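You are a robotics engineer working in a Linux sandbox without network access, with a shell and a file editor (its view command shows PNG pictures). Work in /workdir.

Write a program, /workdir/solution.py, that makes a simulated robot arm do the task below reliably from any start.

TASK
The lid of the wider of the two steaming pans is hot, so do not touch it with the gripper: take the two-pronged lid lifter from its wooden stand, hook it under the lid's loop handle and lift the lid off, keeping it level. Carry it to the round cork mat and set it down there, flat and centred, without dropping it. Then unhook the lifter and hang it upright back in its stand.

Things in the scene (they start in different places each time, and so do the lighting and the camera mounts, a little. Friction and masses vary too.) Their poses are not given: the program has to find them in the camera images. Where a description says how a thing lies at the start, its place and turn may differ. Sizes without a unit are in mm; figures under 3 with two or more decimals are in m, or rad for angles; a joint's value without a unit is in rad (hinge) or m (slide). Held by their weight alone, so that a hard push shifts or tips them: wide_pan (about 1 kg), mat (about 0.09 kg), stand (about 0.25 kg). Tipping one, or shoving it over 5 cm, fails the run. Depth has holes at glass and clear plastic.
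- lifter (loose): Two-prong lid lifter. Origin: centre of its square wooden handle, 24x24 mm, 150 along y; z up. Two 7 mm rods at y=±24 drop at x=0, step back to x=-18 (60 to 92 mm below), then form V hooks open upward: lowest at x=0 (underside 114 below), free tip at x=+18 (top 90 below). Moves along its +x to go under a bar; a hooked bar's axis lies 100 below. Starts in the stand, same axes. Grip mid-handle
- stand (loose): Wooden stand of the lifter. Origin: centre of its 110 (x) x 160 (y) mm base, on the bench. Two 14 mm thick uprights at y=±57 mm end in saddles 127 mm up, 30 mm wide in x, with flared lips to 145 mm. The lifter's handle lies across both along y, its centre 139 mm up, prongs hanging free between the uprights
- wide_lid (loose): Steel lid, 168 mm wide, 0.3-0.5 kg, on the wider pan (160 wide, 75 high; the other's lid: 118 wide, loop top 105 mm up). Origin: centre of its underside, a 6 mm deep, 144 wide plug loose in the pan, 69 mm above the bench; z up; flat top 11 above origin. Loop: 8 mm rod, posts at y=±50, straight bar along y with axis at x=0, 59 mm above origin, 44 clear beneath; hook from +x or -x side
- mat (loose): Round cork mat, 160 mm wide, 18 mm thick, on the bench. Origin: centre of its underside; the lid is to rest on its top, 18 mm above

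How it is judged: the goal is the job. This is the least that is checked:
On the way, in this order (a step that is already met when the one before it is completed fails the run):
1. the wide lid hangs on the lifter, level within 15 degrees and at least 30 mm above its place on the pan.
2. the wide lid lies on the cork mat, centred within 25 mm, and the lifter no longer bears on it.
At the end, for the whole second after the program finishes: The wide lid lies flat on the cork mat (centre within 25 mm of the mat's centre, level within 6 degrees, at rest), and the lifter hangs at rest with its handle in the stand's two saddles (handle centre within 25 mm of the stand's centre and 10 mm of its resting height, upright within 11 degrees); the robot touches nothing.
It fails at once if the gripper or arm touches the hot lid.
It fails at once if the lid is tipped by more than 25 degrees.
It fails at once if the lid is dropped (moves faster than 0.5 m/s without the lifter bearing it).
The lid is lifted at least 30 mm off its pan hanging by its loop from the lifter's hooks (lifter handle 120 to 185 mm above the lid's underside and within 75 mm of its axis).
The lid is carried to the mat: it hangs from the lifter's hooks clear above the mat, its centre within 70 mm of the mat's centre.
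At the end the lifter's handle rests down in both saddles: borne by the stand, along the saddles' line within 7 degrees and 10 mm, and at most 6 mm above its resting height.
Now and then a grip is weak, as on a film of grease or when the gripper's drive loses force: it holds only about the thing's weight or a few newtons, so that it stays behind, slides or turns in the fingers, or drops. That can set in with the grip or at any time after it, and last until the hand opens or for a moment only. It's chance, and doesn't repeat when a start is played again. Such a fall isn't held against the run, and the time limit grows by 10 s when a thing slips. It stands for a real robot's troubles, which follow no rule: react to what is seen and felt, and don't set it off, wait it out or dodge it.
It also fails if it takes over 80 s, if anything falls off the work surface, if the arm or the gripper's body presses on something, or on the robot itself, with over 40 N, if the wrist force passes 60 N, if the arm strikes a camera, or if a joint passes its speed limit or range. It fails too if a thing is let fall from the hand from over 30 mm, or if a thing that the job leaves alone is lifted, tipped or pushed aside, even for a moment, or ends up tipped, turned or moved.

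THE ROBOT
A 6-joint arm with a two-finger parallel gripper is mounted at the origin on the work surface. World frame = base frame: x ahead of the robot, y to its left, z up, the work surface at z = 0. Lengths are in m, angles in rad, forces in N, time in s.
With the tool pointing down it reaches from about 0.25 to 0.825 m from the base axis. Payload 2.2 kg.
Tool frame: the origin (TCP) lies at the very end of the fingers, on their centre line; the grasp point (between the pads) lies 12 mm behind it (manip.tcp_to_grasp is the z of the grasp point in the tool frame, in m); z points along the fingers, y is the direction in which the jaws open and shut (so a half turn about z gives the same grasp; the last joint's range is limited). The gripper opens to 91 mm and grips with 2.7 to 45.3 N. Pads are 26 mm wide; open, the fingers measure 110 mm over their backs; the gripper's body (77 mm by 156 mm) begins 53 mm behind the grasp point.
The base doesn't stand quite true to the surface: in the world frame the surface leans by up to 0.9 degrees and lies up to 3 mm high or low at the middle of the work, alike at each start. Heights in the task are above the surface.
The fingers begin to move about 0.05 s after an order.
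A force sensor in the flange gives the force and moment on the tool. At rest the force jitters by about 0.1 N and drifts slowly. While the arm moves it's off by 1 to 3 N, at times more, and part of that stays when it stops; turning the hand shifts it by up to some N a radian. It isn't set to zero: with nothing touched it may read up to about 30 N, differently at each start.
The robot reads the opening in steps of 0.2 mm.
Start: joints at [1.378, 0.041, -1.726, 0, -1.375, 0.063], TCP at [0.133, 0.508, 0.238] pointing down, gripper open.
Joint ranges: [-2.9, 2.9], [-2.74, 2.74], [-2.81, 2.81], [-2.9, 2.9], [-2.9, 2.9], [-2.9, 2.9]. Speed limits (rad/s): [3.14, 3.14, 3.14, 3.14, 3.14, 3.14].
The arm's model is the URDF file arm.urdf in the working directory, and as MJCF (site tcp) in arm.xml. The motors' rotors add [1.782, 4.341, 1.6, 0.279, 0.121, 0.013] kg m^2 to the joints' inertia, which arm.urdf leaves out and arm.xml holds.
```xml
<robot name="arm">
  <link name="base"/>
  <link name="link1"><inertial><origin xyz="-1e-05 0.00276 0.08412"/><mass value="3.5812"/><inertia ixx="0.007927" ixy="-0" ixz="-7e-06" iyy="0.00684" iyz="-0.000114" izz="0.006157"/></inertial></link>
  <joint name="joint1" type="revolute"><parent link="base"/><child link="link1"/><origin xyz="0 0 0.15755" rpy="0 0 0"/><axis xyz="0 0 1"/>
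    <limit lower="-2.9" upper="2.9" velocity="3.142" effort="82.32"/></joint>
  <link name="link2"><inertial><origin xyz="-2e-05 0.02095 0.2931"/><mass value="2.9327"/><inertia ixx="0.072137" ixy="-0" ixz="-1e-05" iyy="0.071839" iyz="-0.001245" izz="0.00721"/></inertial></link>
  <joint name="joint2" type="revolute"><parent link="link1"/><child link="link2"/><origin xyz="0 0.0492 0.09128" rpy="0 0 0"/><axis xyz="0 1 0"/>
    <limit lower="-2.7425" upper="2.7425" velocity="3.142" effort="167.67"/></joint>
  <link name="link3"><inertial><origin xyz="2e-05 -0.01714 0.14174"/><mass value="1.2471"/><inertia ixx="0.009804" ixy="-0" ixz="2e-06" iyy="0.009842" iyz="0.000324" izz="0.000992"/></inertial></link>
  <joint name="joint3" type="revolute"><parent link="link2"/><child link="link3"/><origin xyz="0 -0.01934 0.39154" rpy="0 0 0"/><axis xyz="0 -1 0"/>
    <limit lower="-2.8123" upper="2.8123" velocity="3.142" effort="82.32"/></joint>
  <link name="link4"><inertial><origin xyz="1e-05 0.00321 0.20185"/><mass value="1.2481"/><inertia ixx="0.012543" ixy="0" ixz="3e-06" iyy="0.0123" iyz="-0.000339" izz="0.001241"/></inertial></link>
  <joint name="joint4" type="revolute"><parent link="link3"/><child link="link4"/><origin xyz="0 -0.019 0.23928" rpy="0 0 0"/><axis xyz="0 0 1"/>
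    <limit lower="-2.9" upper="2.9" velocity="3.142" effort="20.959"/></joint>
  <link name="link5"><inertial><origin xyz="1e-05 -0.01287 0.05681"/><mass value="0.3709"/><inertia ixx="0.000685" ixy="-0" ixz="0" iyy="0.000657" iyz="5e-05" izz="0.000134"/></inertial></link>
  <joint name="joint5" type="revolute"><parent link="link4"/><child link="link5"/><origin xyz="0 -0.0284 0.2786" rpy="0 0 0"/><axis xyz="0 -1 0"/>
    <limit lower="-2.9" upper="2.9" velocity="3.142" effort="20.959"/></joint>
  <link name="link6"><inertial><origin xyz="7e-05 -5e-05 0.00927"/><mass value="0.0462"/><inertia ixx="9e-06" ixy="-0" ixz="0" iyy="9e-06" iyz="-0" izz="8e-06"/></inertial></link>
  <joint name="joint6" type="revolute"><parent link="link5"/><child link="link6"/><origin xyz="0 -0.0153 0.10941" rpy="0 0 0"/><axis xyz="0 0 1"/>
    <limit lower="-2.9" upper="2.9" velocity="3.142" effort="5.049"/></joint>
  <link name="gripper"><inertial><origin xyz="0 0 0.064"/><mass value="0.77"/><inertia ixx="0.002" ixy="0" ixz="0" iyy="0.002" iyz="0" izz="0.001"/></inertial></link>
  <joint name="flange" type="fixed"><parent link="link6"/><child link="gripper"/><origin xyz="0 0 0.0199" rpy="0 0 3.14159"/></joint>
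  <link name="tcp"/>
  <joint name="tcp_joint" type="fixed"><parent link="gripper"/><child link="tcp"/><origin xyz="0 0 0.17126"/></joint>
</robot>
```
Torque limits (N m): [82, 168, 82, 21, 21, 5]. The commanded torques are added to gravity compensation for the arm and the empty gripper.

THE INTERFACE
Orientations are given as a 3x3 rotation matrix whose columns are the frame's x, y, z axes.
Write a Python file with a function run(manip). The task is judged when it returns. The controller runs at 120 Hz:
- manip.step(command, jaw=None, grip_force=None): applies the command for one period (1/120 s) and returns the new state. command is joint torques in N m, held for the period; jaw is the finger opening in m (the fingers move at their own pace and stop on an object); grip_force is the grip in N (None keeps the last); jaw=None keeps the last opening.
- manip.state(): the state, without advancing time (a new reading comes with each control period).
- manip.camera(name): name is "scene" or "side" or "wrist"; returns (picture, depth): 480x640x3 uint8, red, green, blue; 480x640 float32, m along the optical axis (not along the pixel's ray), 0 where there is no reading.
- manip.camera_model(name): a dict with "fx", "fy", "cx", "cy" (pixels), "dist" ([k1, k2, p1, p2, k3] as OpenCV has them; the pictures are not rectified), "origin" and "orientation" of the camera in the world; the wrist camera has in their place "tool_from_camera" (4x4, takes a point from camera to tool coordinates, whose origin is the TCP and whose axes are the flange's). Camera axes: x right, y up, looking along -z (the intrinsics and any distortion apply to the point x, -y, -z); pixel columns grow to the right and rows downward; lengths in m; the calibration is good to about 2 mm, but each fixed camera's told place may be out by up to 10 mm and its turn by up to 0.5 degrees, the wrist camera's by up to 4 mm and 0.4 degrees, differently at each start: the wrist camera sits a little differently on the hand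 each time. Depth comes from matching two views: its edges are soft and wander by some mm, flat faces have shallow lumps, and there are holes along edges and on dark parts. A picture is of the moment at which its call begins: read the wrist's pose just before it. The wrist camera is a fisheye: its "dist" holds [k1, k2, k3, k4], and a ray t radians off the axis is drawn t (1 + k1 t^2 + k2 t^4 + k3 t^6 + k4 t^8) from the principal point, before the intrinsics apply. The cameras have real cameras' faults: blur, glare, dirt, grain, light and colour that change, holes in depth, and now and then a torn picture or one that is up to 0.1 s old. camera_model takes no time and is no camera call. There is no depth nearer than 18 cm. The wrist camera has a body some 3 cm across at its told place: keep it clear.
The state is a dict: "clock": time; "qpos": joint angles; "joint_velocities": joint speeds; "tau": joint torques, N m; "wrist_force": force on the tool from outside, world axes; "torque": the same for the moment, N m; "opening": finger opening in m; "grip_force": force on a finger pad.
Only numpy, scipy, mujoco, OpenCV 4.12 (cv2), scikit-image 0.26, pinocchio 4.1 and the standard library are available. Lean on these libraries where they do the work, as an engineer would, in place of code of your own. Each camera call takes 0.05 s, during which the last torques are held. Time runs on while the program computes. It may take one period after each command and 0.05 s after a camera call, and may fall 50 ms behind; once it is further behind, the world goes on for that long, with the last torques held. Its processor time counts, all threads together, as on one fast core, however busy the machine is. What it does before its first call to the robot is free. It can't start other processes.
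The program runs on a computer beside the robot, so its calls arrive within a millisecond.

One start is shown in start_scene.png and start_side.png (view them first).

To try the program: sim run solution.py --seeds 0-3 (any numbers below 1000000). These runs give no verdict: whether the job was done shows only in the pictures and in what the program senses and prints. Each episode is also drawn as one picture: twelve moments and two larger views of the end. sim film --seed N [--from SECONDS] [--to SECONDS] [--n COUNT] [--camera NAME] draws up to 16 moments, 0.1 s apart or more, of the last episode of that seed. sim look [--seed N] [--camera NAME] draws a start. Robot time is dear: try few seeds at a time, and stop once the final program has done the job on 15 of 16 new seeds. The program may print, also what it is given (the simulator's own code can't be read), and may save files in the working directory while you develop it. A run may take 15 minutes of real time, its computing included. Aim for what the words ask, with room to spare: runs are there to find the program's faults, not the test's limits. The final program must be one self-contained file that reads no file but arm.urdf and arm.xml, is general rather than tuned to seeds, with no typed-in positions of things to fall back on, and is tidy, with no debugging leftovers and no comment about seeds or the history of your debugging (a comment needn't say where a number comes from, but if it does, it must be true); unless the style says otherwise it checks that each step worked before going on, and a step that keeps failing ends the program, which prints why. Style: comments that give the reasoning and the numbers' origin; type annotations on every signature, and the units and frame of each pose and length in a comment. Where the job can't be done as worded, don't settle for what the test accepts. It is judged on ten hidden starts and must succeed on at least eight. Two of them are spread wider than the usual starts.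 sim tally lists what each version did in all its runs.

View /workdir/start_scene.png

View /workdir/start_side.png

```bash
cd /workdir; ls -la; cat arm.xml; sim --help; nproc; python3 -V
```

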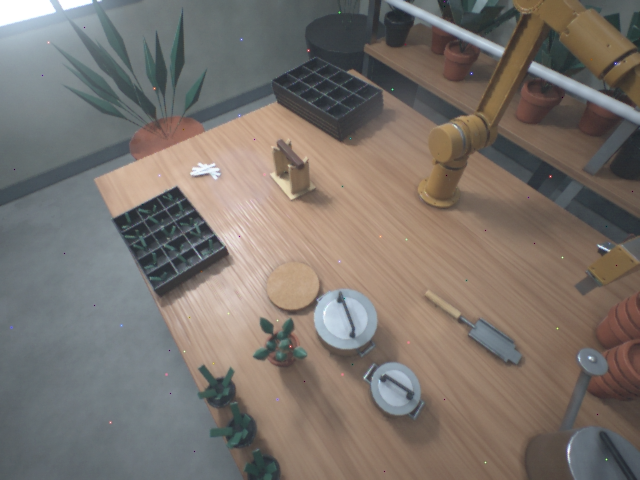

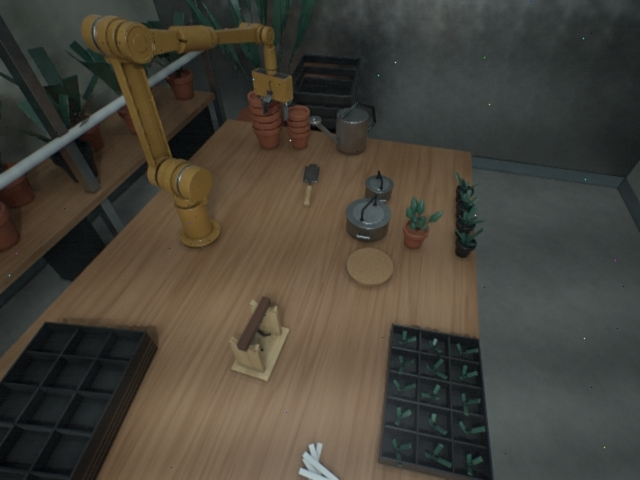

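```text
total 752
drwxr-xr-x  3 agent agent   4096 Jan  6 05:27 .
drwxr-xr-x 23 root  root    4096 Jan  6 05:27 ..
-rw-r--r--  1 agent agent   3023 Jan  1  1970 arm.urdf
-rw-r--r--  1 agent agent   2060 Jan  1  1970 arm.xml
drwxr-xr-x  2 agent agent   4096 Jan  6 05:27 pics
-rw-r--r--  1 agent agent 402603 Jan  1  1970 start_scene.png
-rw-r--r--  1 agent agent 341131 Jan  1  1970 start_side.png
<mujoco model="arm">
  <compiler angle="radian" eulerseq="XYZ"/>
  <worldbody>
    <body name="link1" pos="0 0 0.15755" euler="0 0 0">
      <joint name="joint1" axis="0 0 1" range="-2.9 2.9" armature="1.78"/>
      <inertial pos="-1e-05 0.00276 0.08412" mass="3.5812" fullinertia="0.007927 0.00684 0.006157 -0 -7e-06 -0.000114"/>
      <body name="link2" pos="0 0.0492 0.09128" euler="0 0 0">
        <joint name="joint2" axis="0 1 0" range="-2.7425 2.7425" armature="4.34"/>
        <inertial pos="-2e-05 0.02095 0.2931" mass="2.9327" fullinertia="0.072137 0.071839 0.00721 -0 -1e-05 -0.001245"/>
        <body name="link3" pos="0 -0.01934 0.39154" euler="0 0 0">
          <joint name="joint3" axis="0 -1 0" range="-2.8123 2.8123" armature="1.6"/>
          <inertial pos="2e-05 -0.01714 0.14174" mass="1.2471" fullinertia="0.009804 0.009842 0.000992 -0 2e-06 0.000324"/>
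          <body name="link4" pos="0 -0.019 0.23928" euler="0 0 0">
            <joint name="joint4" axis="0 0 1" range="-2.9 2.9" armature="0.279"/>
            <inertial pos="1e-05 0.00321 0.20185" mass="1.2481" fullinertia="0.012543 0.0123 0.001241 0 3e-06 -0.000339"/>
            <body name="link5" pos="0 -0.0284 0.2786" euler="0 0 0">
              <joint name="joint5" axis="0 -1 0" range="-2.9 2.9" armature="0.121"/>
              <inertial pos="1e-05 -0.01287 0.05681" mass="0.3709" fullinertia="0.000685 0.000657 0.000134 -0 0 5e-05"/>
              <body name="link6" pos="0 -0.0153 0.10941" euler="0 0 0">
                <joint name="joint6" axis="0 0 1" range="-2.9 2.9" armature="0.0127"/>
                <inertial pos="7e-05 -5e-05 0.00927" mass="0.0462" fullinertia="9e-06 9e-06 8e-06 -0 0 -0"/>
                <body name="gripper" pos="0 0 0.0199" euler="0 0 3.14159">
                  <inertial pos="0 0 0.064" mass="0.77" diaginertia="0.002 0.002 0.001"/>
                  <site name="tcp" pos="0 0 0.17126"/>
                </body>
              </body>
            </body>
          </body>
        </body>
      </body>
    </body>
  </worldbody>
</mujoco>usage: sim [-h] {run,look,film,tally} ...

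positional arguments:
  {run,look,film,tally}

options:
  -h, --help            show this help message and exit
4
Python 3.13.15
```

```bash
cd /workdir; sim run --help; sim look --help; sim film --help; sim tally; ls pics; for s in 1 2 3; do sim look --seed $s; done; ls pics
```

```text
usage: sim run [-h] [--seeds SEEDS] [--film] program

positional arguments:
  program

options:
  -h, --help     show this help message and exit
  --seeds SEEDS
  --film
usage: sim look [-h] [--seed SEED] [--camera CAMERA]

options:
  -h, --help       show this help message and exit
  --seed SEED
  --camera CAMERA
usage: sim film [-h] [--seed SEED] [--from START] [--to STOP] [--n N]
                [--camera CAMERA]

options:
  -h, --help       show this help message and exit
  --seed SEED
  --from START
  --to STOP
  --n N
  --camera CAMERA
no runs yet
picture: /workdir/pics/look_1.png
picture: /workdir/pics/look_2.png
picture: /workdir/pics/look_3.png
look_1.png
look_2.png
look_3.png
```

View /workdir/pics/look_1.png

View /workdir/pics/look_2.png

View /workdir/pics/look_3.png

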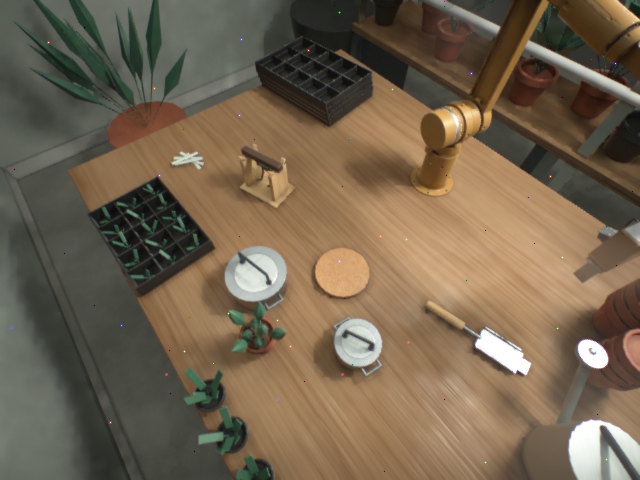

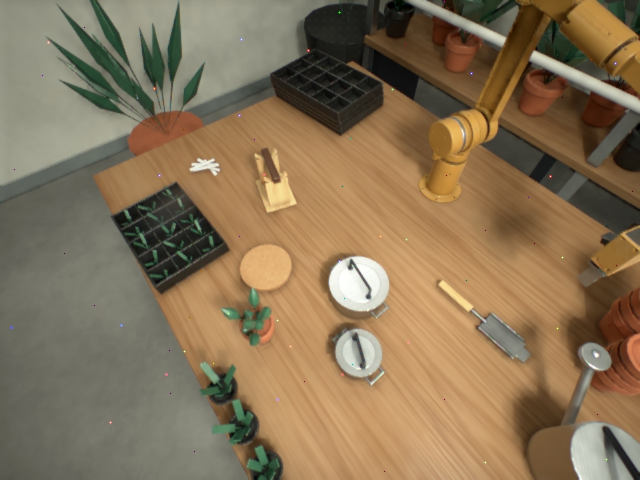

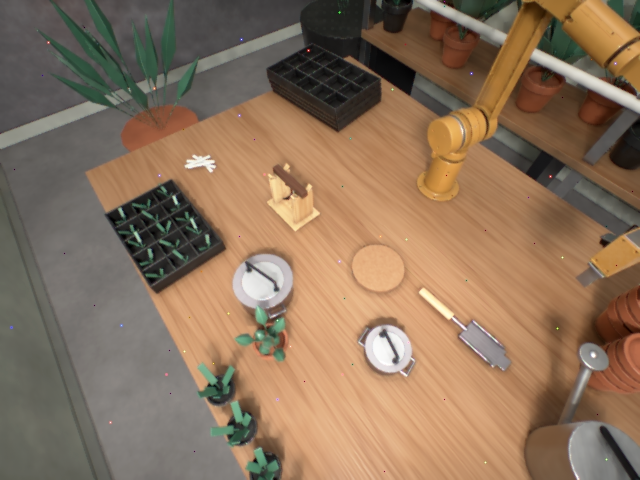

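```bash
cd /workdir; mkdir -p dev data; cat > dev/cap0.py <<'EOF'
import numpy as np, pickle, time, mujoco
from scipy.spatial.transform import Rotation as Rot
DT=1/120
def run(manip):
    m=mujoco.MjModel.from_xml_path('arm.xml'); d=mujoco.MjData(m)
    def fk(q):
        d.qpos[:]=q; mujoco.mj_kinematics(m,d); mujoco.mj_comPos(m,d)
        return d.site_xpos[0].copy(), d.site_xmat[0].reshape(3,3).copy()
    def ik(p,R,q):
        q=q.copy()
        for i in range(50):
            pp,RR=fk(q); J=np.zeros((6,6)); mujoco.mj_jacSite(m,d,J[:3],J[3:],0)
            e=np.r_[p-pp,Rot.from_matrix(R@RR.T).as_rotvec()]
            if np.abs(e).max()<1e-6: break
            dq=np.linalg.solve(J.T@J+1e-6*np.eye(6),J.T@e); q+=dq*min(1,.3/np.abs(dq).max())
        return q
    s=manip.state(); print(s); print([a for a in dir(manip) if not a.startswith('_')], manip.tcp_to_grasp)
    out={'models':{n:manip.camera_model(n) for n in ('scene','side','wrist')},'shots':[],'log':[]}
    print(out['models']); print(fk(s['qpos']))
    def shot(n):
        s=manip.state(); p,R=fk(s['qpos']); im,de=manip.camera(n); out['shots'].append((n,p,R,im,de))
    for n in ('scene','side','scene','side','wrist'): shot(n)
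    I=np.zeros(6); qr=np.array(s['qpos'])
    def step(q,v,a):
        s=manip.state(); d.qpos[:]=s['qpos']; d.qvel[:]=v; mujoco.mj_forward(m,d); M=np.zeros((6,6)); mujoco.mj_fullM(m,d,M) if False else None
        for i in range(6):
            e=np.zeros(6); e[i]=1; r=np.zeros(6); mujoco.mj_mulM(m,d,r,e); M[i]=r
        b=d.qfrc_bias.copy(); d.qvel[:]=0; mujoco.mj_forward(m,d); b-=d.qfrc_bias
        e=q-s['qpos']; w=25
        I[:]+=M@e*w**3*0.15*DT
        tau=M@(a+w*w*e+2*0.9*w*(v-s['joint_velocities']))+b+I
        s2=manip.step(tau)
        out['log'].append(np.r_[s['clock'],q,v,s['qpos'],s['joint_velocities'],tau,s['wrist_force'],s['torque'],s['tau'],a])
    def move(q1,T):
        q0=qr.copy(); n=int(T/DT)
        for i in range(1,n+1):
            t=i/n; step(q0+(q1-q0)*(10*t**3-15*t**4+6*t**5),(q1-q0)*(30*t**2-60*t**3+30*t**4)/T,(q1-q0)*(60*t-180*t**2+120*t**3)/T/T)
        qr[:]=q1
        for i in range(50): step(q1,0*q1,0*q1)
    p0,R0=fk(qr)
    for p,yaw in (([.42,.1,.36],-1.3),([.42,-.1,.30],-1.6),([.3,-.33,.33],-2.2)):
        R=Rot.from_euler('z',yaw).as_matrix()@R0
        z=np.array([0,0,-1.]); x=R[:,0]-z*(R[:,0]@z); x/=np.linalg.norm(x); R=np.c_[x,np.cross(z,x),z]
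        q=ik(np.array(p),R,qr); print(q)
        move(q,1.8); shot('wrist'); shot('wrist')
        print(manip.state()['clock'],manip.state()['qpos']-q)
    shot('scene'); shot('side')
    pickle.dump(out,open('data/cap0.pkl','wb'))
EOF
time sim run dev/cap0.py --seeds 1
```

```text
seed 1: ran (8.6 s)
  peaks (forces smoothed over 0.04 s; joint_speed as a share of its limit): {'wrist_N': 0.92, 'joint_speed': 0.36}
  printed:
    {'clock': 0.0, 'qpos': array([ 1.37760954e+00,  4.16056776e-02, -1.72705590e+00,  1.30963465e-04,
           -1.37459950e+00,  6.26018059e-02]), 'joint_velocities': array([-0.00058962,  0.00061495, -0.00271098, -0.00014387,  0.00339594,
            0.00262455]), 'tau': array([ -0.07885558, -13.54671515,  12.83717146,  -0.47971119,
             0.02224149,   0.01682368]), 'wrist_force': array([ 1.27367762, -8.66945523, -3.86129433]), 'torque': array([-0.09319914,  0.03119146, -0.09090003]), 'grip_force': 0.0, 'opening': 0.091298}
    ['MotionError', 'camera', 'camera_model', 'state', 'step', 'tcp_to_grasp'] -0.0115
    {'scene': {'fx': 336.7111111111111, 'fy': 336.7111111111111, 'cx': 319.5, 'cy': 239.5, 'dist': array([ 0.003 , -0.0001,  0.    ,  0.    ,  0.    ]), 'origin': array([0.8302946 , 0.39828717, 0.89233633]), 'orientation': array([[-0.7833536 , -0.52232744,  0.33694388],
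           [ 0.62156445, -0.66161226,  0.41943636],
           [ 0.00384308,  0.53799932,  0.84293651]])}, 'side': {'fx': 348.29333333333335, 'fy': 348.29333333333335, 'cx': 329.14000000000004, 'cy': 239.02666666666667, 'dist': array([0., 0., 0., 0., 0.]), 'origin': array([ 0.72087184, -0.75868796,  0.94927547]), 'orientation': array([[ 0.97326313, -0.14787616,  0.17575987],
           [ 0.22757439,  0.72449654, -0.65062636],
           [-0.03112529,  0.67322909,  0.73877859]])}, 'wrist': {'fx': 419.3, 'fy': 419.0, 'cx': 319.5, 'cy': 239.5, 'dist': array([-0.012,  0.   ,  0.   ,  0.   ]), 'tool_from_camera': array([[ 7.49236739e-04,  9.65700836e-01,  2.59656183e-01,
             6.90136861e-02],
           [ 9.99999630e-01, -6.13718767e-04, -6.02980965e-04,
             1.81788088e-03],
           [-4.22943350e-04,  2.59656538e-01, -9.65700939e-01,
            -1.51923918e-01],
           [ 0.00000000e+00,  0.00000000e+00,  0.00000000e+00,
             1.00000000e+00]])}}
    (array([0.13270779, 0.50752134, 0.23765284]), array([[ 2.53030284e-01,  9.67458255e-01, -4.46377528e-04],
           [ 9.67456912e-01, -2.53030677e-01, -1.61272488e-03],
           [-1.67319120e-03, -2.37827909e-05, -9.99998600e-01]]))
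    [ 3.09880425e-01 -2.22832237e-01 -1.73589869e+00 -2.72623714e-09
     -1.62852620e+00  2.94898308e-01]
    2.5667 [-6.44688082e-04 -2.14457499e-04  9.41302838e-06  1.25047512e-04
     -6.23938524e-04  2.08371764e-03]
    [-1.57605466e-01 -2.22795205e-01 -1.85178951e+00 -2.69737621e-10
     -1.51259835e+00  1.27412417e-01]
    4.8833 [-0.00035638 -0.00023723 -0.00019832  0.00012864  0.00043232 -0.0016654 ]
    [-7.59279337e-01 -1.87802850e-01 -1.76422890e+00 -7.88265669e-11
     -1.56516660e+00  1.25738546e-01]
    7.2 [-4.14551869e-04  4.33795113e-05  1.24254819e-04  1.31495622e-04
     -1.83984114e-04  8.58033399e-06]
seed 1 drawn, picture: /workdir/pics/film_1_1.png
1 run

real	0m31.630s
user	0m0.050s
sys	0m0.004s
```

```bash
cd /workdir; python3 -c "import matplotlib; print(matplotlib.__version__)"; cat > dev/v0.py <<'EOF'
import pickle,numpy as np,cv2
o=pickle.load(open('data/cap0.pkl','rb'))
rows=[]
for i in (0,1,5,7,9):
    n,p,R,im,de=o['shots'][i]
    dd=cv2.applyColorMap(np.uint8(np.clip((de-(.2 if n=='wrist' else .7))/(.45 if n=='wrist' else .9),0,1)*255),cv2.COLORMAP_TURBO); dd[de==0]=0
    rows.append(np.hstack([im[...,::-1],dd]))
cv2.imwrite('pics/a.png',np.vstack(rows[:2]));cv2.imwrite('pics/b.png',np.vstack(rows[2:]))
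L=np.array(o['log']); np.set_printoptions(precision=3,suppress=True,linewidth=200)
for r in L[::12]: print('%.2f'%r[0],(r[1:7]-r[13:19])*1e3,r[25:31],r[31:34])
EOF
python3 dev/v0.py
```

View /workdir/pics/a.png

View /workdir/pics/b.png

```text
0.25 [-0.002 -0.007  0.008 -0.004  0.001 -0.004] [ 0.04   0.346 -0.033  0.002  0.005 -0.   ] [ 1.191 -8.705 -4.297]
0.35 [-1.486 -0.526 -0.011 -0.031 -0.502  0.464] [-6.76  -6.71   0.175 -0.277 -0.231  0.016] [ 0.728 -8.349 -3.648]
0.45 [-1.99  -1.904 -0.078 -0.051 -3.291  3.011] [ -7.596 -11.246   0.522  -0.317  -0.806   0.065] [ 0.048 -8.022 -3.797]
0.55 [-1.672 -1.741 -0.317 -0.058 -9.655  8.887] [ -8.874 -12.127  -0.368  -0.375  -1.836   0.157] [ 0.494 -6.827 -3.664]
0.65 [ -1.273  -1.231  -0.696  -0.06  -10.385  18.728] [ -9.363 -12.995  -1.174  -0.361  -1.729   0.314] [ 0.266 -7.654 -5.102]
0.75 [-1.077 -0.909 -1.211 -0.062 -7.258 26.92 ] [ -9.677 -12.938  -2.669  -0.386  -1.724   0.383] [ 0.351 -7.305 -6.312]
0.85 [-0.959 -0.75  -1.898 -0.057 -4.38  21.797] [ -8.791 -12.105  -4.837  -0.31   -1.766   0.384] [-0.791 -8.607 -4.559]
0.95 [-0.854 -0.667 -2.681 -0.064 -2.23  14.82 ] [ -8.396 -12.193  -6.882  -0.267  -1.774   0.384] [ 0.013 -8.226 -4.298]
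1.05 [-0.735 -0.53  -3.041 -0.057 -1.01   9.141] [ -7.033 -10.67   -7.83   -0.202  -1.803   0.38 ] [-1.584 -8.755 -3.019]
1.15 [-0.486 -0.371 -1.828 -0.047 -0.622  5.209] [ -6.027 -10.576  -7.066  -0.185  -1.762   0.379] [-1.928 -9.389 -5.82 ]
1.25 [-0.394 -0.195 -0.982 -0.055 -0.364  2.599] [ -5.292 -10.402  -7.086  -0.14   -1.725   0.371] [-1.049 -8.902 -3.577]
1.35 [-0.131 -0.106 -0.53  -0.057 -0.121  0.924] [ -3.552 -10.189  -6.768  -0.104  -1.683   0.366] [-1.736 -9.04  -3.568]
1.45 [ 0.031  0.03  -0.28  -0.062  0.122 -0.208] [-2.504 -7.41  -7.061 -0.098 -1.594  0.355] [-0.653 -8.069 -4.574]
1.55 [ 0.303  0.123 -0.142 -0.063  0.307 -0.977] [-1.404 -7.012 -7.183 -0.023 -1.52   0.346] [-2.399 -8.385 -3.734]
1.65 [ 0.528  0.193 -0.009 -0.069  0.506 -1.564] [-0.543 -7.377 -6.803 -0.05  -1.475  0.337] [-3.369 -7.839 -4.151]
1.75 [ 0.683  0.258  0.018 -0.081  0.562 -2.019] [-0.489 -6.563 -6.834 -0.027 -1.422  0.327] [-3.277 -8.679 -4.176]
1.85 [ 0.815  0.378  0.014 -0.095  0.659 -2.289] [-0.463 -6.433 -6.806 -0.046 -1.38   0.319] [-2.957 -8.199 -2.992]
1.95 [ 0.815  0.274 -0.003 -0.103  0.67  -2.221] [-1.859 -6.707 -7.103 -0.098 -1.416  0.316] [-2.654 -8.109 -3.987]
2.05 [ 0.646  0.208 -0.007 -0.128  0.621 -2.086] [-3.749 -7.92  -6.413 -0.19  -1.424  0.315] [-2.956 -7.557 -3.591]
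2.15 [ 0.644  0.212 -0.009 -0.124  0.628 -2.086] [-3.095 -7.539 -6.921 -0.154 -1.409  0.305] [-3.177 -7.879 -3.815]
2.25 [ 0.649  0.208 -0.013 -0.13   0.625 -2.081] [-2.74  -7.315 -6.742 -0.178 -1.378  0.298] [-3.151 -7.983 -3.807]
2.35 [ 0.644  0.206 -0.01  -0.132  0.624 -2.088] [-2.565 -7.177 -7.057 -0.176 -1.351  0.292] [-3.057 -7.953 -3.882]
2.45 [ 0.644  0.206 -0.011 -0.133  0.63  -2.08 ] [-2.139 -6.542 -7.136 -0.175 -1.324  0.285] [-3.082 -7.746 -3.788]
2.65 [ 0.115  0.214 -0.148 -0.15   0.763 -2.289] [-4.461 -6.716 -7.75  -0.239 -1.253  0.27 ] [-3.251 -7.409 -3.687]
2.75 [-0.443  0.212 -0.057 -0.142  1.809 -3.792] [-5.389 -6.524 -6.708 -0.305 -1.012  0.237] [-3.035 -7.793 -3.733]
2.85 [-0.473  0.219  0.071 -0.142  4.426 -7.591] [-5.543 -4.957 -7.347 -0.341 -0.508  0.17 ] [-2.94  -7.774 -3.463]
2.95 [ -0.547   0.214   0.002  -0.15    8.996 -14.195] [-6.007 -5.269 -7.459 -0.327  0.292  0.059] [-4.051 -7.746 -3.605]
3.05 [ -0.515   0.222  -0.208  -0.139  15.615 -23.76 ] [-5.999 -3.945 -7.748 -0.352  1.522 -0.101] [-3.232 -8.269 -4.11 ]
3.15 [ -0.49    0.215  -0.225  -0.139  18.164 -36.095] [-6.073 -3.668 -7.392 -0.371  1.647 -0.319] [-3.208 -7.418 -3.371]
3.25 [ -0.432   0.211  -0.255  -0.145  12.978 -42.01 ] [-5.806 -3.428 -7.374 -0.368  1.553 -0.39 ] [-2.778 -6.777 -4.702]
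3.35 [ -0.368   0.228  -0.189  -0.131   8.002 -32.124] [-5.358 -3.314 -7.605 -0.314  1.525 -0.384] [-4.28  -8.278 -4.033]
3.45 [ -0.256   0.224  -0.114  -0.127   4.509 -20.589] [-4.611 -3.63  -7.303 -0.376  1.526 -0.378] [-3.59  -7.216 -3.187]
3.55 [ -0.131   0.225  -0.069  -0.12    2.423 -11.652] [-4.157 -2.672 -7.276 -0.331  1.54  -0.368] [-3.578 -7.05  -4.35 ]
3.65 [-0.108  0.229  0.045 -0.123  1.244 -5.683] [-3.647 -2.954 -6.402 -0.3    1.499 -0.358] [-3.87  -7.484 -4.837]
3.75 [ 0.03   0.231  0.051 -0.119  0.547 -2.19 ] [-2.969 -2.284 -6.888 -0.304  1.471 -0.349] [-2.553 -7.229 -4.176]
3.85 [ 0.15   0.227  0.053 -0.112  0.127 -0.152] [-2.62  -1.683 -6.979 -0.325  1.489 -0.342] [-3.357 -7.301 -4.314]
3.95 [ 0.242  0.23   0.148 -0.11  -0.124  0.957] [-2.263 -2.056 -6.521 -0.271  1.479 -0.336] [-4.551 -7.77  -4.998]
4.05 [ 0.202  0.233  0.141 -0.111 -0.299  1.57 ] [-2.509 -1.677 -6.498 -0.323  1.457 -0.327] [-3.938 -7.01  -3.961]
4.15 [ 0.304  0.23   0.195 -0.117 -0.493  1.792] [-2.479 -1.618 -6.299 -0.317  1.452 -0.322] [-3.641 -7.506 -3.791]
4.25 [ 0.369  0.236  0.229 -0.122 -0.47   1.778] [-2.611 -0.641 -6.436 -0.307  1.434 -0.317] [-4.013 -7.649 -4.239]
4.35 [ 0.342  0.238  0.199 -0.132 -0.437  1.668] [-3.24  -1.528 -6.441 -0.365  1.437 -0.314] [-4.24  -6.845 -3.656]
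4.45 [ 0.362  0.237  0.2   -0.127 -0.431  1.665] [-3.044 -0.731 -6.52  -0.382  1.413 -0.308] [-4.218 -7.241 -3.991]
4.55 [ 0.359  0.241  0.198 -0.132 -0.431  1.66 ] [-3.091 -0.564 -6.354 -0.373  1.416 -0.302] [-4.13  -7.076 -4.011]
4.65 [ 0.352  0.245  0.2   -0.124 -0.432  1.664] [-3.045  0.428 -6.528 -0.381  1.411 -0.297] [-4.1   -7.392 -3.849]
4.75 [ 0.354  0.24   0.192 -0.128 -0.434  1.668] [-2.853  0.466 -6.381 -0.422  1.407 -0.293] [-3.98 -6.88 -3.95]
4.95 [ 0.002  0.268  0.258 -0.152 -0.467  1.669] [-4.618  1.585 -6.158 -0.446  1.357 -0.288] [-3.94  -6.999 -3.978]
5.05 [-0.284  0.522  0.894 -0.141 -0.85   1.659] [-5.424  2.892 -3.867 -0.527  1.299 -0.282] [-4.275 -6.87  -3.805]
5.15 [-0.384  1.23   2.646 -0.156 -1.906  1.619] [-6.195  6.777  0.532 -0.632  1.231 -0.275] [-3.635 -6.697 -3.379]
5.25 [-0.336  2.132  5.854 -0.156 -3.818  1.559] [-6.536  8.576  8.484 -0.703  1.022 -0.271] [-4.13  -6.219 -4.925]
5.35 [-0.408  1.884  6.786 -0.158 -6.668  1.47 ] [-6.928  8.343  8.043 -0.695  0.461 -0.266] [-4.098 -7.688 -4.191]
5.45 [ -0.381   1.312   4.895  -0.144 -10.404   1.348] [-6.555  8.185  7.095 -0.659 -0.289 -0.265] [-3.817 -6.758 -4.514]
5.55 [ -0.404   0.836   3.098  -0.136 -14.906   1.206] [-6.738  8.903  7.179 -0.705 -1.22  -0.262] [-3.275 -6.771 -3.535]
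5.65 [ -0.33    0.496   2.007  -0.141 -18.231   1.046] [-5.699  8.161  7.14  -0.62  -1.677 -0.259] [-3.152 -6.174 -5.269]
5.75 [ -0.331   0.323   1.238  -0.135 -13.568   0.869] [-5.417  8.071  7.185 -0.651 -1.572 -0.257] [-3.68  -4.875 -4.656]
5.85 [-0.242  0.21   0.721 -0.122 -8.404  0.701] [-4.542  8.108  6.833 -0.652 -1.522 -0.257] [-4.371 -6.353 -4.398]
5.95 [-0.118  0.142  0.351 -0.115 -4.79   0.528] [-4.091  7.287  6.779 -0.599 -1.548 -0.258] [-5.284 -5.787 -4.721]
6.05 [ 0.066  0.092  0.174 -0.111 -2.561  0.375] [-3.116  7.687  6.59  -0.606 -1.498 -0.257] [-3.865 -6.525 -3.261]
6.15 [ 0.124  0.023  0.101 -0.114 -1.253  0.246] [-2.509  7.567  6.803 -0.604 -1.496 -0.257] [-4.217 -5.376 -4.026]
6.25 [ 0.242 -0.004 -0.075 -0.103 -0.554  0.141] [-2.008  7.777  6.691 -0.605 -1.475 -0.256] [-4.604 -4.984 -3.314]
6.35 [ 0.371 -0.073 -0.11  -0.107 -0.204  0.068] [-1.906  7.675  6.645 -0.624 -1.465 -0.259] [-5.043 -5.939 -4.574]
6.45 [ 0.431 -0.066 -0.158 -0.107  0.009  0.019] [-1.976  8.408  6.46  -0.593 -1.457 -0.258] [-4.224 -5.432 -4.174]
6.55 [ 0.454 -0.06  -0.095 -0.114  0.062 -0.005] [-2.154  7.383  6.652 -0.604 -1.445 -0.259] [-4.119 -4.857 -3.942]
6.65 [ 0.397 -0.033 -0.122 -0.126  0.131 -0.007] [-2.963  8.245  6.703 -0.628 -1.445 -0.257] [-4.077 -4.931 -3.937]
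6.75 [ 0.407 -0.038 -0.128 -0.126  0.188 -0.006] [-2.979  7.944  6.521 -0.637 -1.423 -0.259] [-3.879 -4.838 -3.988]
6.85 [ 0.414 -0.041 -0.123 -0.128  0.187 -0.009] [-2.809  8.65   6.56  -0.669 -1.437 -0.258] [-3.935 -4.956 -3.894]
6.95 [ 0.41  -0.042 -0.122 -0.124  0.189 -0.011] [-2.629  7.629  6.564 -0.705 -1.444 -0.258] [-3.873 -4.846 -4.142]
7.05 [ 0.413 -0.041 -0.122 -0.124  0.184 -0.011] [-2.961  7.631  6.371 -0.676 -1.416 -0.256] [-3.875 -5.181 -4.188]
Traceback (most recent call last):
  File "<string>", line 1, in <module>
    import matplotlib; print(matplotlib.__version__)
    ^^^^^^^^^^^^^^^^^
ModuleNotFoundError: No module named 'matplotlib'
```

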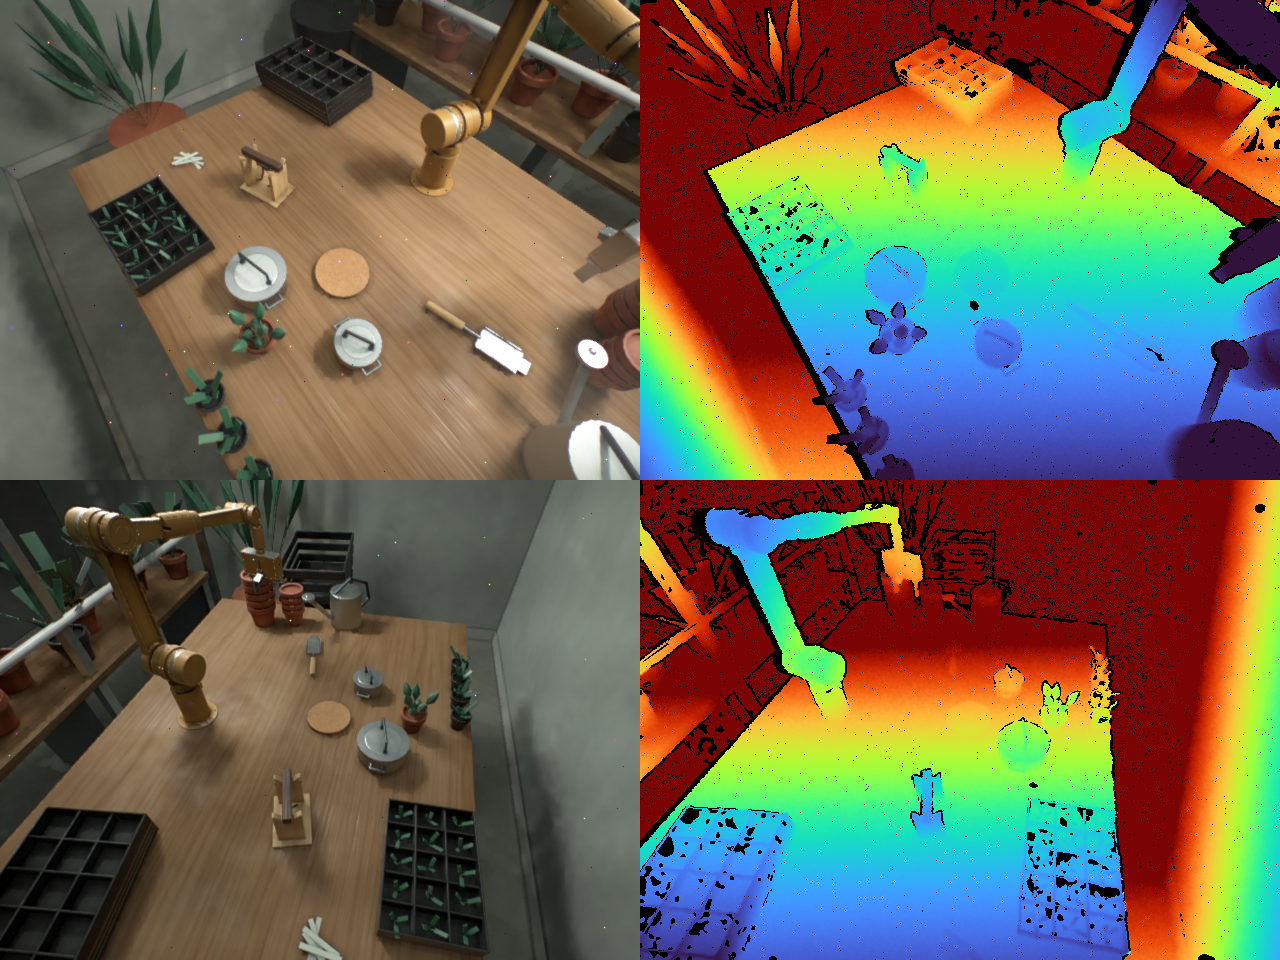

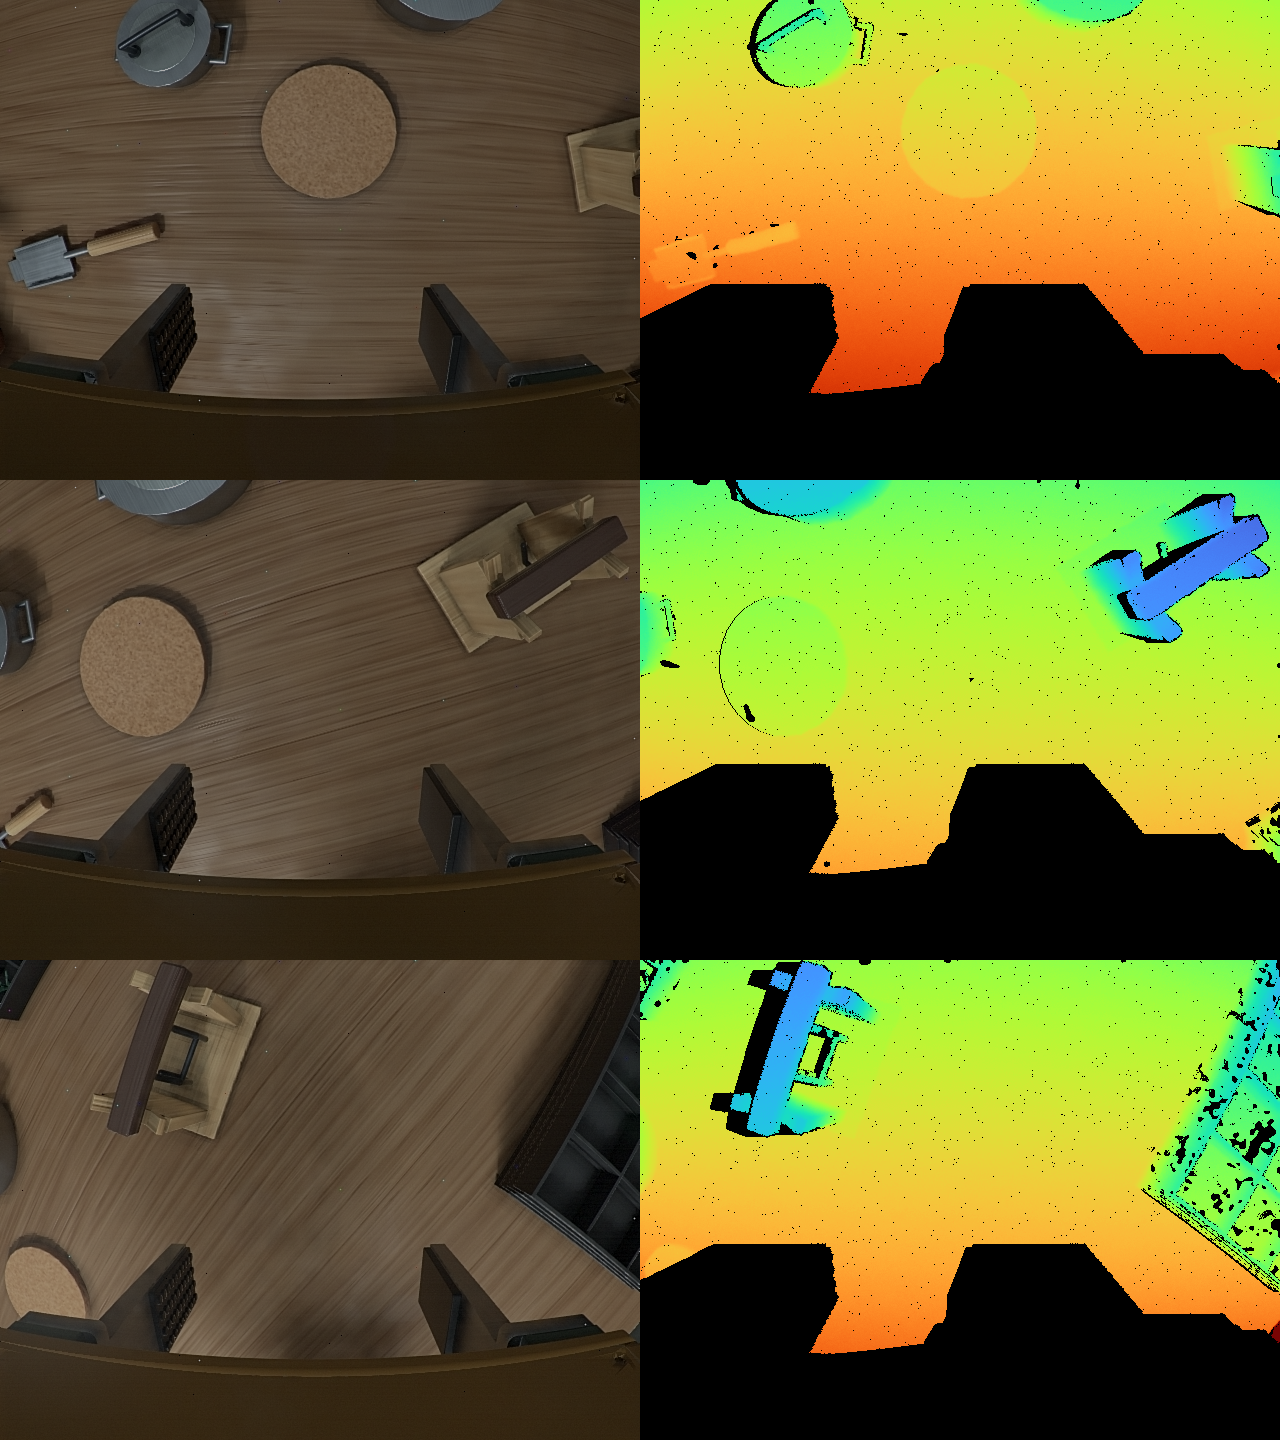

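```bash
cd /workdir; cat > dev/v1.py <<'EOF'
import pickle,numpy as np,cv2
o=pickle.load(open('data/cap0.pkl','rb'))
def cloud(sh):
    n,p,R,im,de=sh; m=o['models'][n]
    K=np.array([[m['fx'],0,m['cx']],[0,m['fy'],m['cy']],[0,0,1]])
    uv=np.stack(np.meshgrid(np.arange(640.),np.arange(480.)),-1).reshape(-1,1,2)
    if n=='wrist':
        xy=cv2.fisheye.undistortPoints(uv,K,m['dist']); T=m['tool_from_camera']; O=p+R@T[:3,3]; RR=R@T[:3,:3]
    else: xy=cv2.undistortPoints(uv,K,m['dist']); O=m['origin']; RR=m['orientation']
    xy=xy.reshape(-1,2); r=np.c_[xy[:,0],-xy[:,1],-np.ones(len(xy))]
    d=de.ravel(); ok=d>0
    return (r*d[:,None])[ok]@RR.T+O, im.reshape(-1,3)[ok]
rows=[]
for i in (0,1,5,7,9):
    P,C=cloud(o['shots'][i])
    s=(abs(P[:,2])<.03)&(np.hypot(P[:,0],P[:,1])<.8)&(P[:,0]>.1)
    Q=P[s]; w=np.ones(len(Q),bool)
    for t in (.015,.008,.005,.004,.004):
        c=np.linalg.lstsq(np.c_[Q[w,:2],np.ones(w.sum())],Q[w,2],rcond=None)[0]; r=Q[:,2]-Q[:,:2]@c[:2]-c[2]; w=abs(r)<t
    print(i,c,c@[.45,0,1],r[w].std())
    h=P[:,2]-P[:,:2]@c[:2]-c[2]
    g=.004; ij=((P[:,:2]-[-.1,-.8])/g).astype(int); ok=(ij>=0).all(1)&(ij[:,0]<260)&(ij[:,1]<400)&(h<.3)
    H=np.full((260,400),-1.); np.maximum.at(H,(ij[ok,0],ij[ok,1]),h[ok])
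    dd=cv2.applyColorMap(np.uint8(np.clip((H+.01)/.2,0,1)*255),cv2.COLORMAP_TURBO); dd[H<-.1]=0
    rows.append(cv2.resize(dd,None,fx=2,fy=2,interpolation=0))
cv2.imwrite('pics/a.png',np.vstack([np.hstack(rows[:2]),np.hstack(rows[2:4])]))
im=o['shots'][9][3][0:200,70:280,::-1]; im2=o['shots'][7][3][0:200,410:640,::-1]
cv2.imwrite('pics/b.png',cv2.resize(np.uint8(np.clip(np.hstack([im,im2])*1.8,0,255)),None,fx=3.5,fy=3.5,interpolation=2))
EOF
python3 dev/v1.py; for s in 4 5 6 7 8 9 10 11 12; do sim look --seed $s >/dev/null; done; python3 -c "
import cv2,numpy as np
I=[cv2.imread(f'pics/look_{s}.png')[100:450,130:560] for s in range(4,13)]
cv2.imwrite('pics/c.png',np.vstack([np.hstack(I[i:i+3]) for i in (0,3,6)]))"
```

View /workdir/pics/a.png

View /workdir/pics/b.png

View /workdir/pics/c.png

```text
0 [-5.95441003e-03 -6.61790227e-03 -2.18205286e-05] -0.0027013050402822777 0.001920518835255005
1 [-0.01148575 -0.0126865   0.00181305] -0.003355532719066028 0.001978588367145759
5 [-0.00929632 -0.01011801  0.00658863] 0.002405289367636061 0.0010151338137273744
7 [-0.00888647 -0.00963146  0.00678786] 0.0027889457383645797 0.000918953333927648
9 [-0.00762744 -0.00904201  0.00679286] 0.0033605083294069886 0.0009614999321336895
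```

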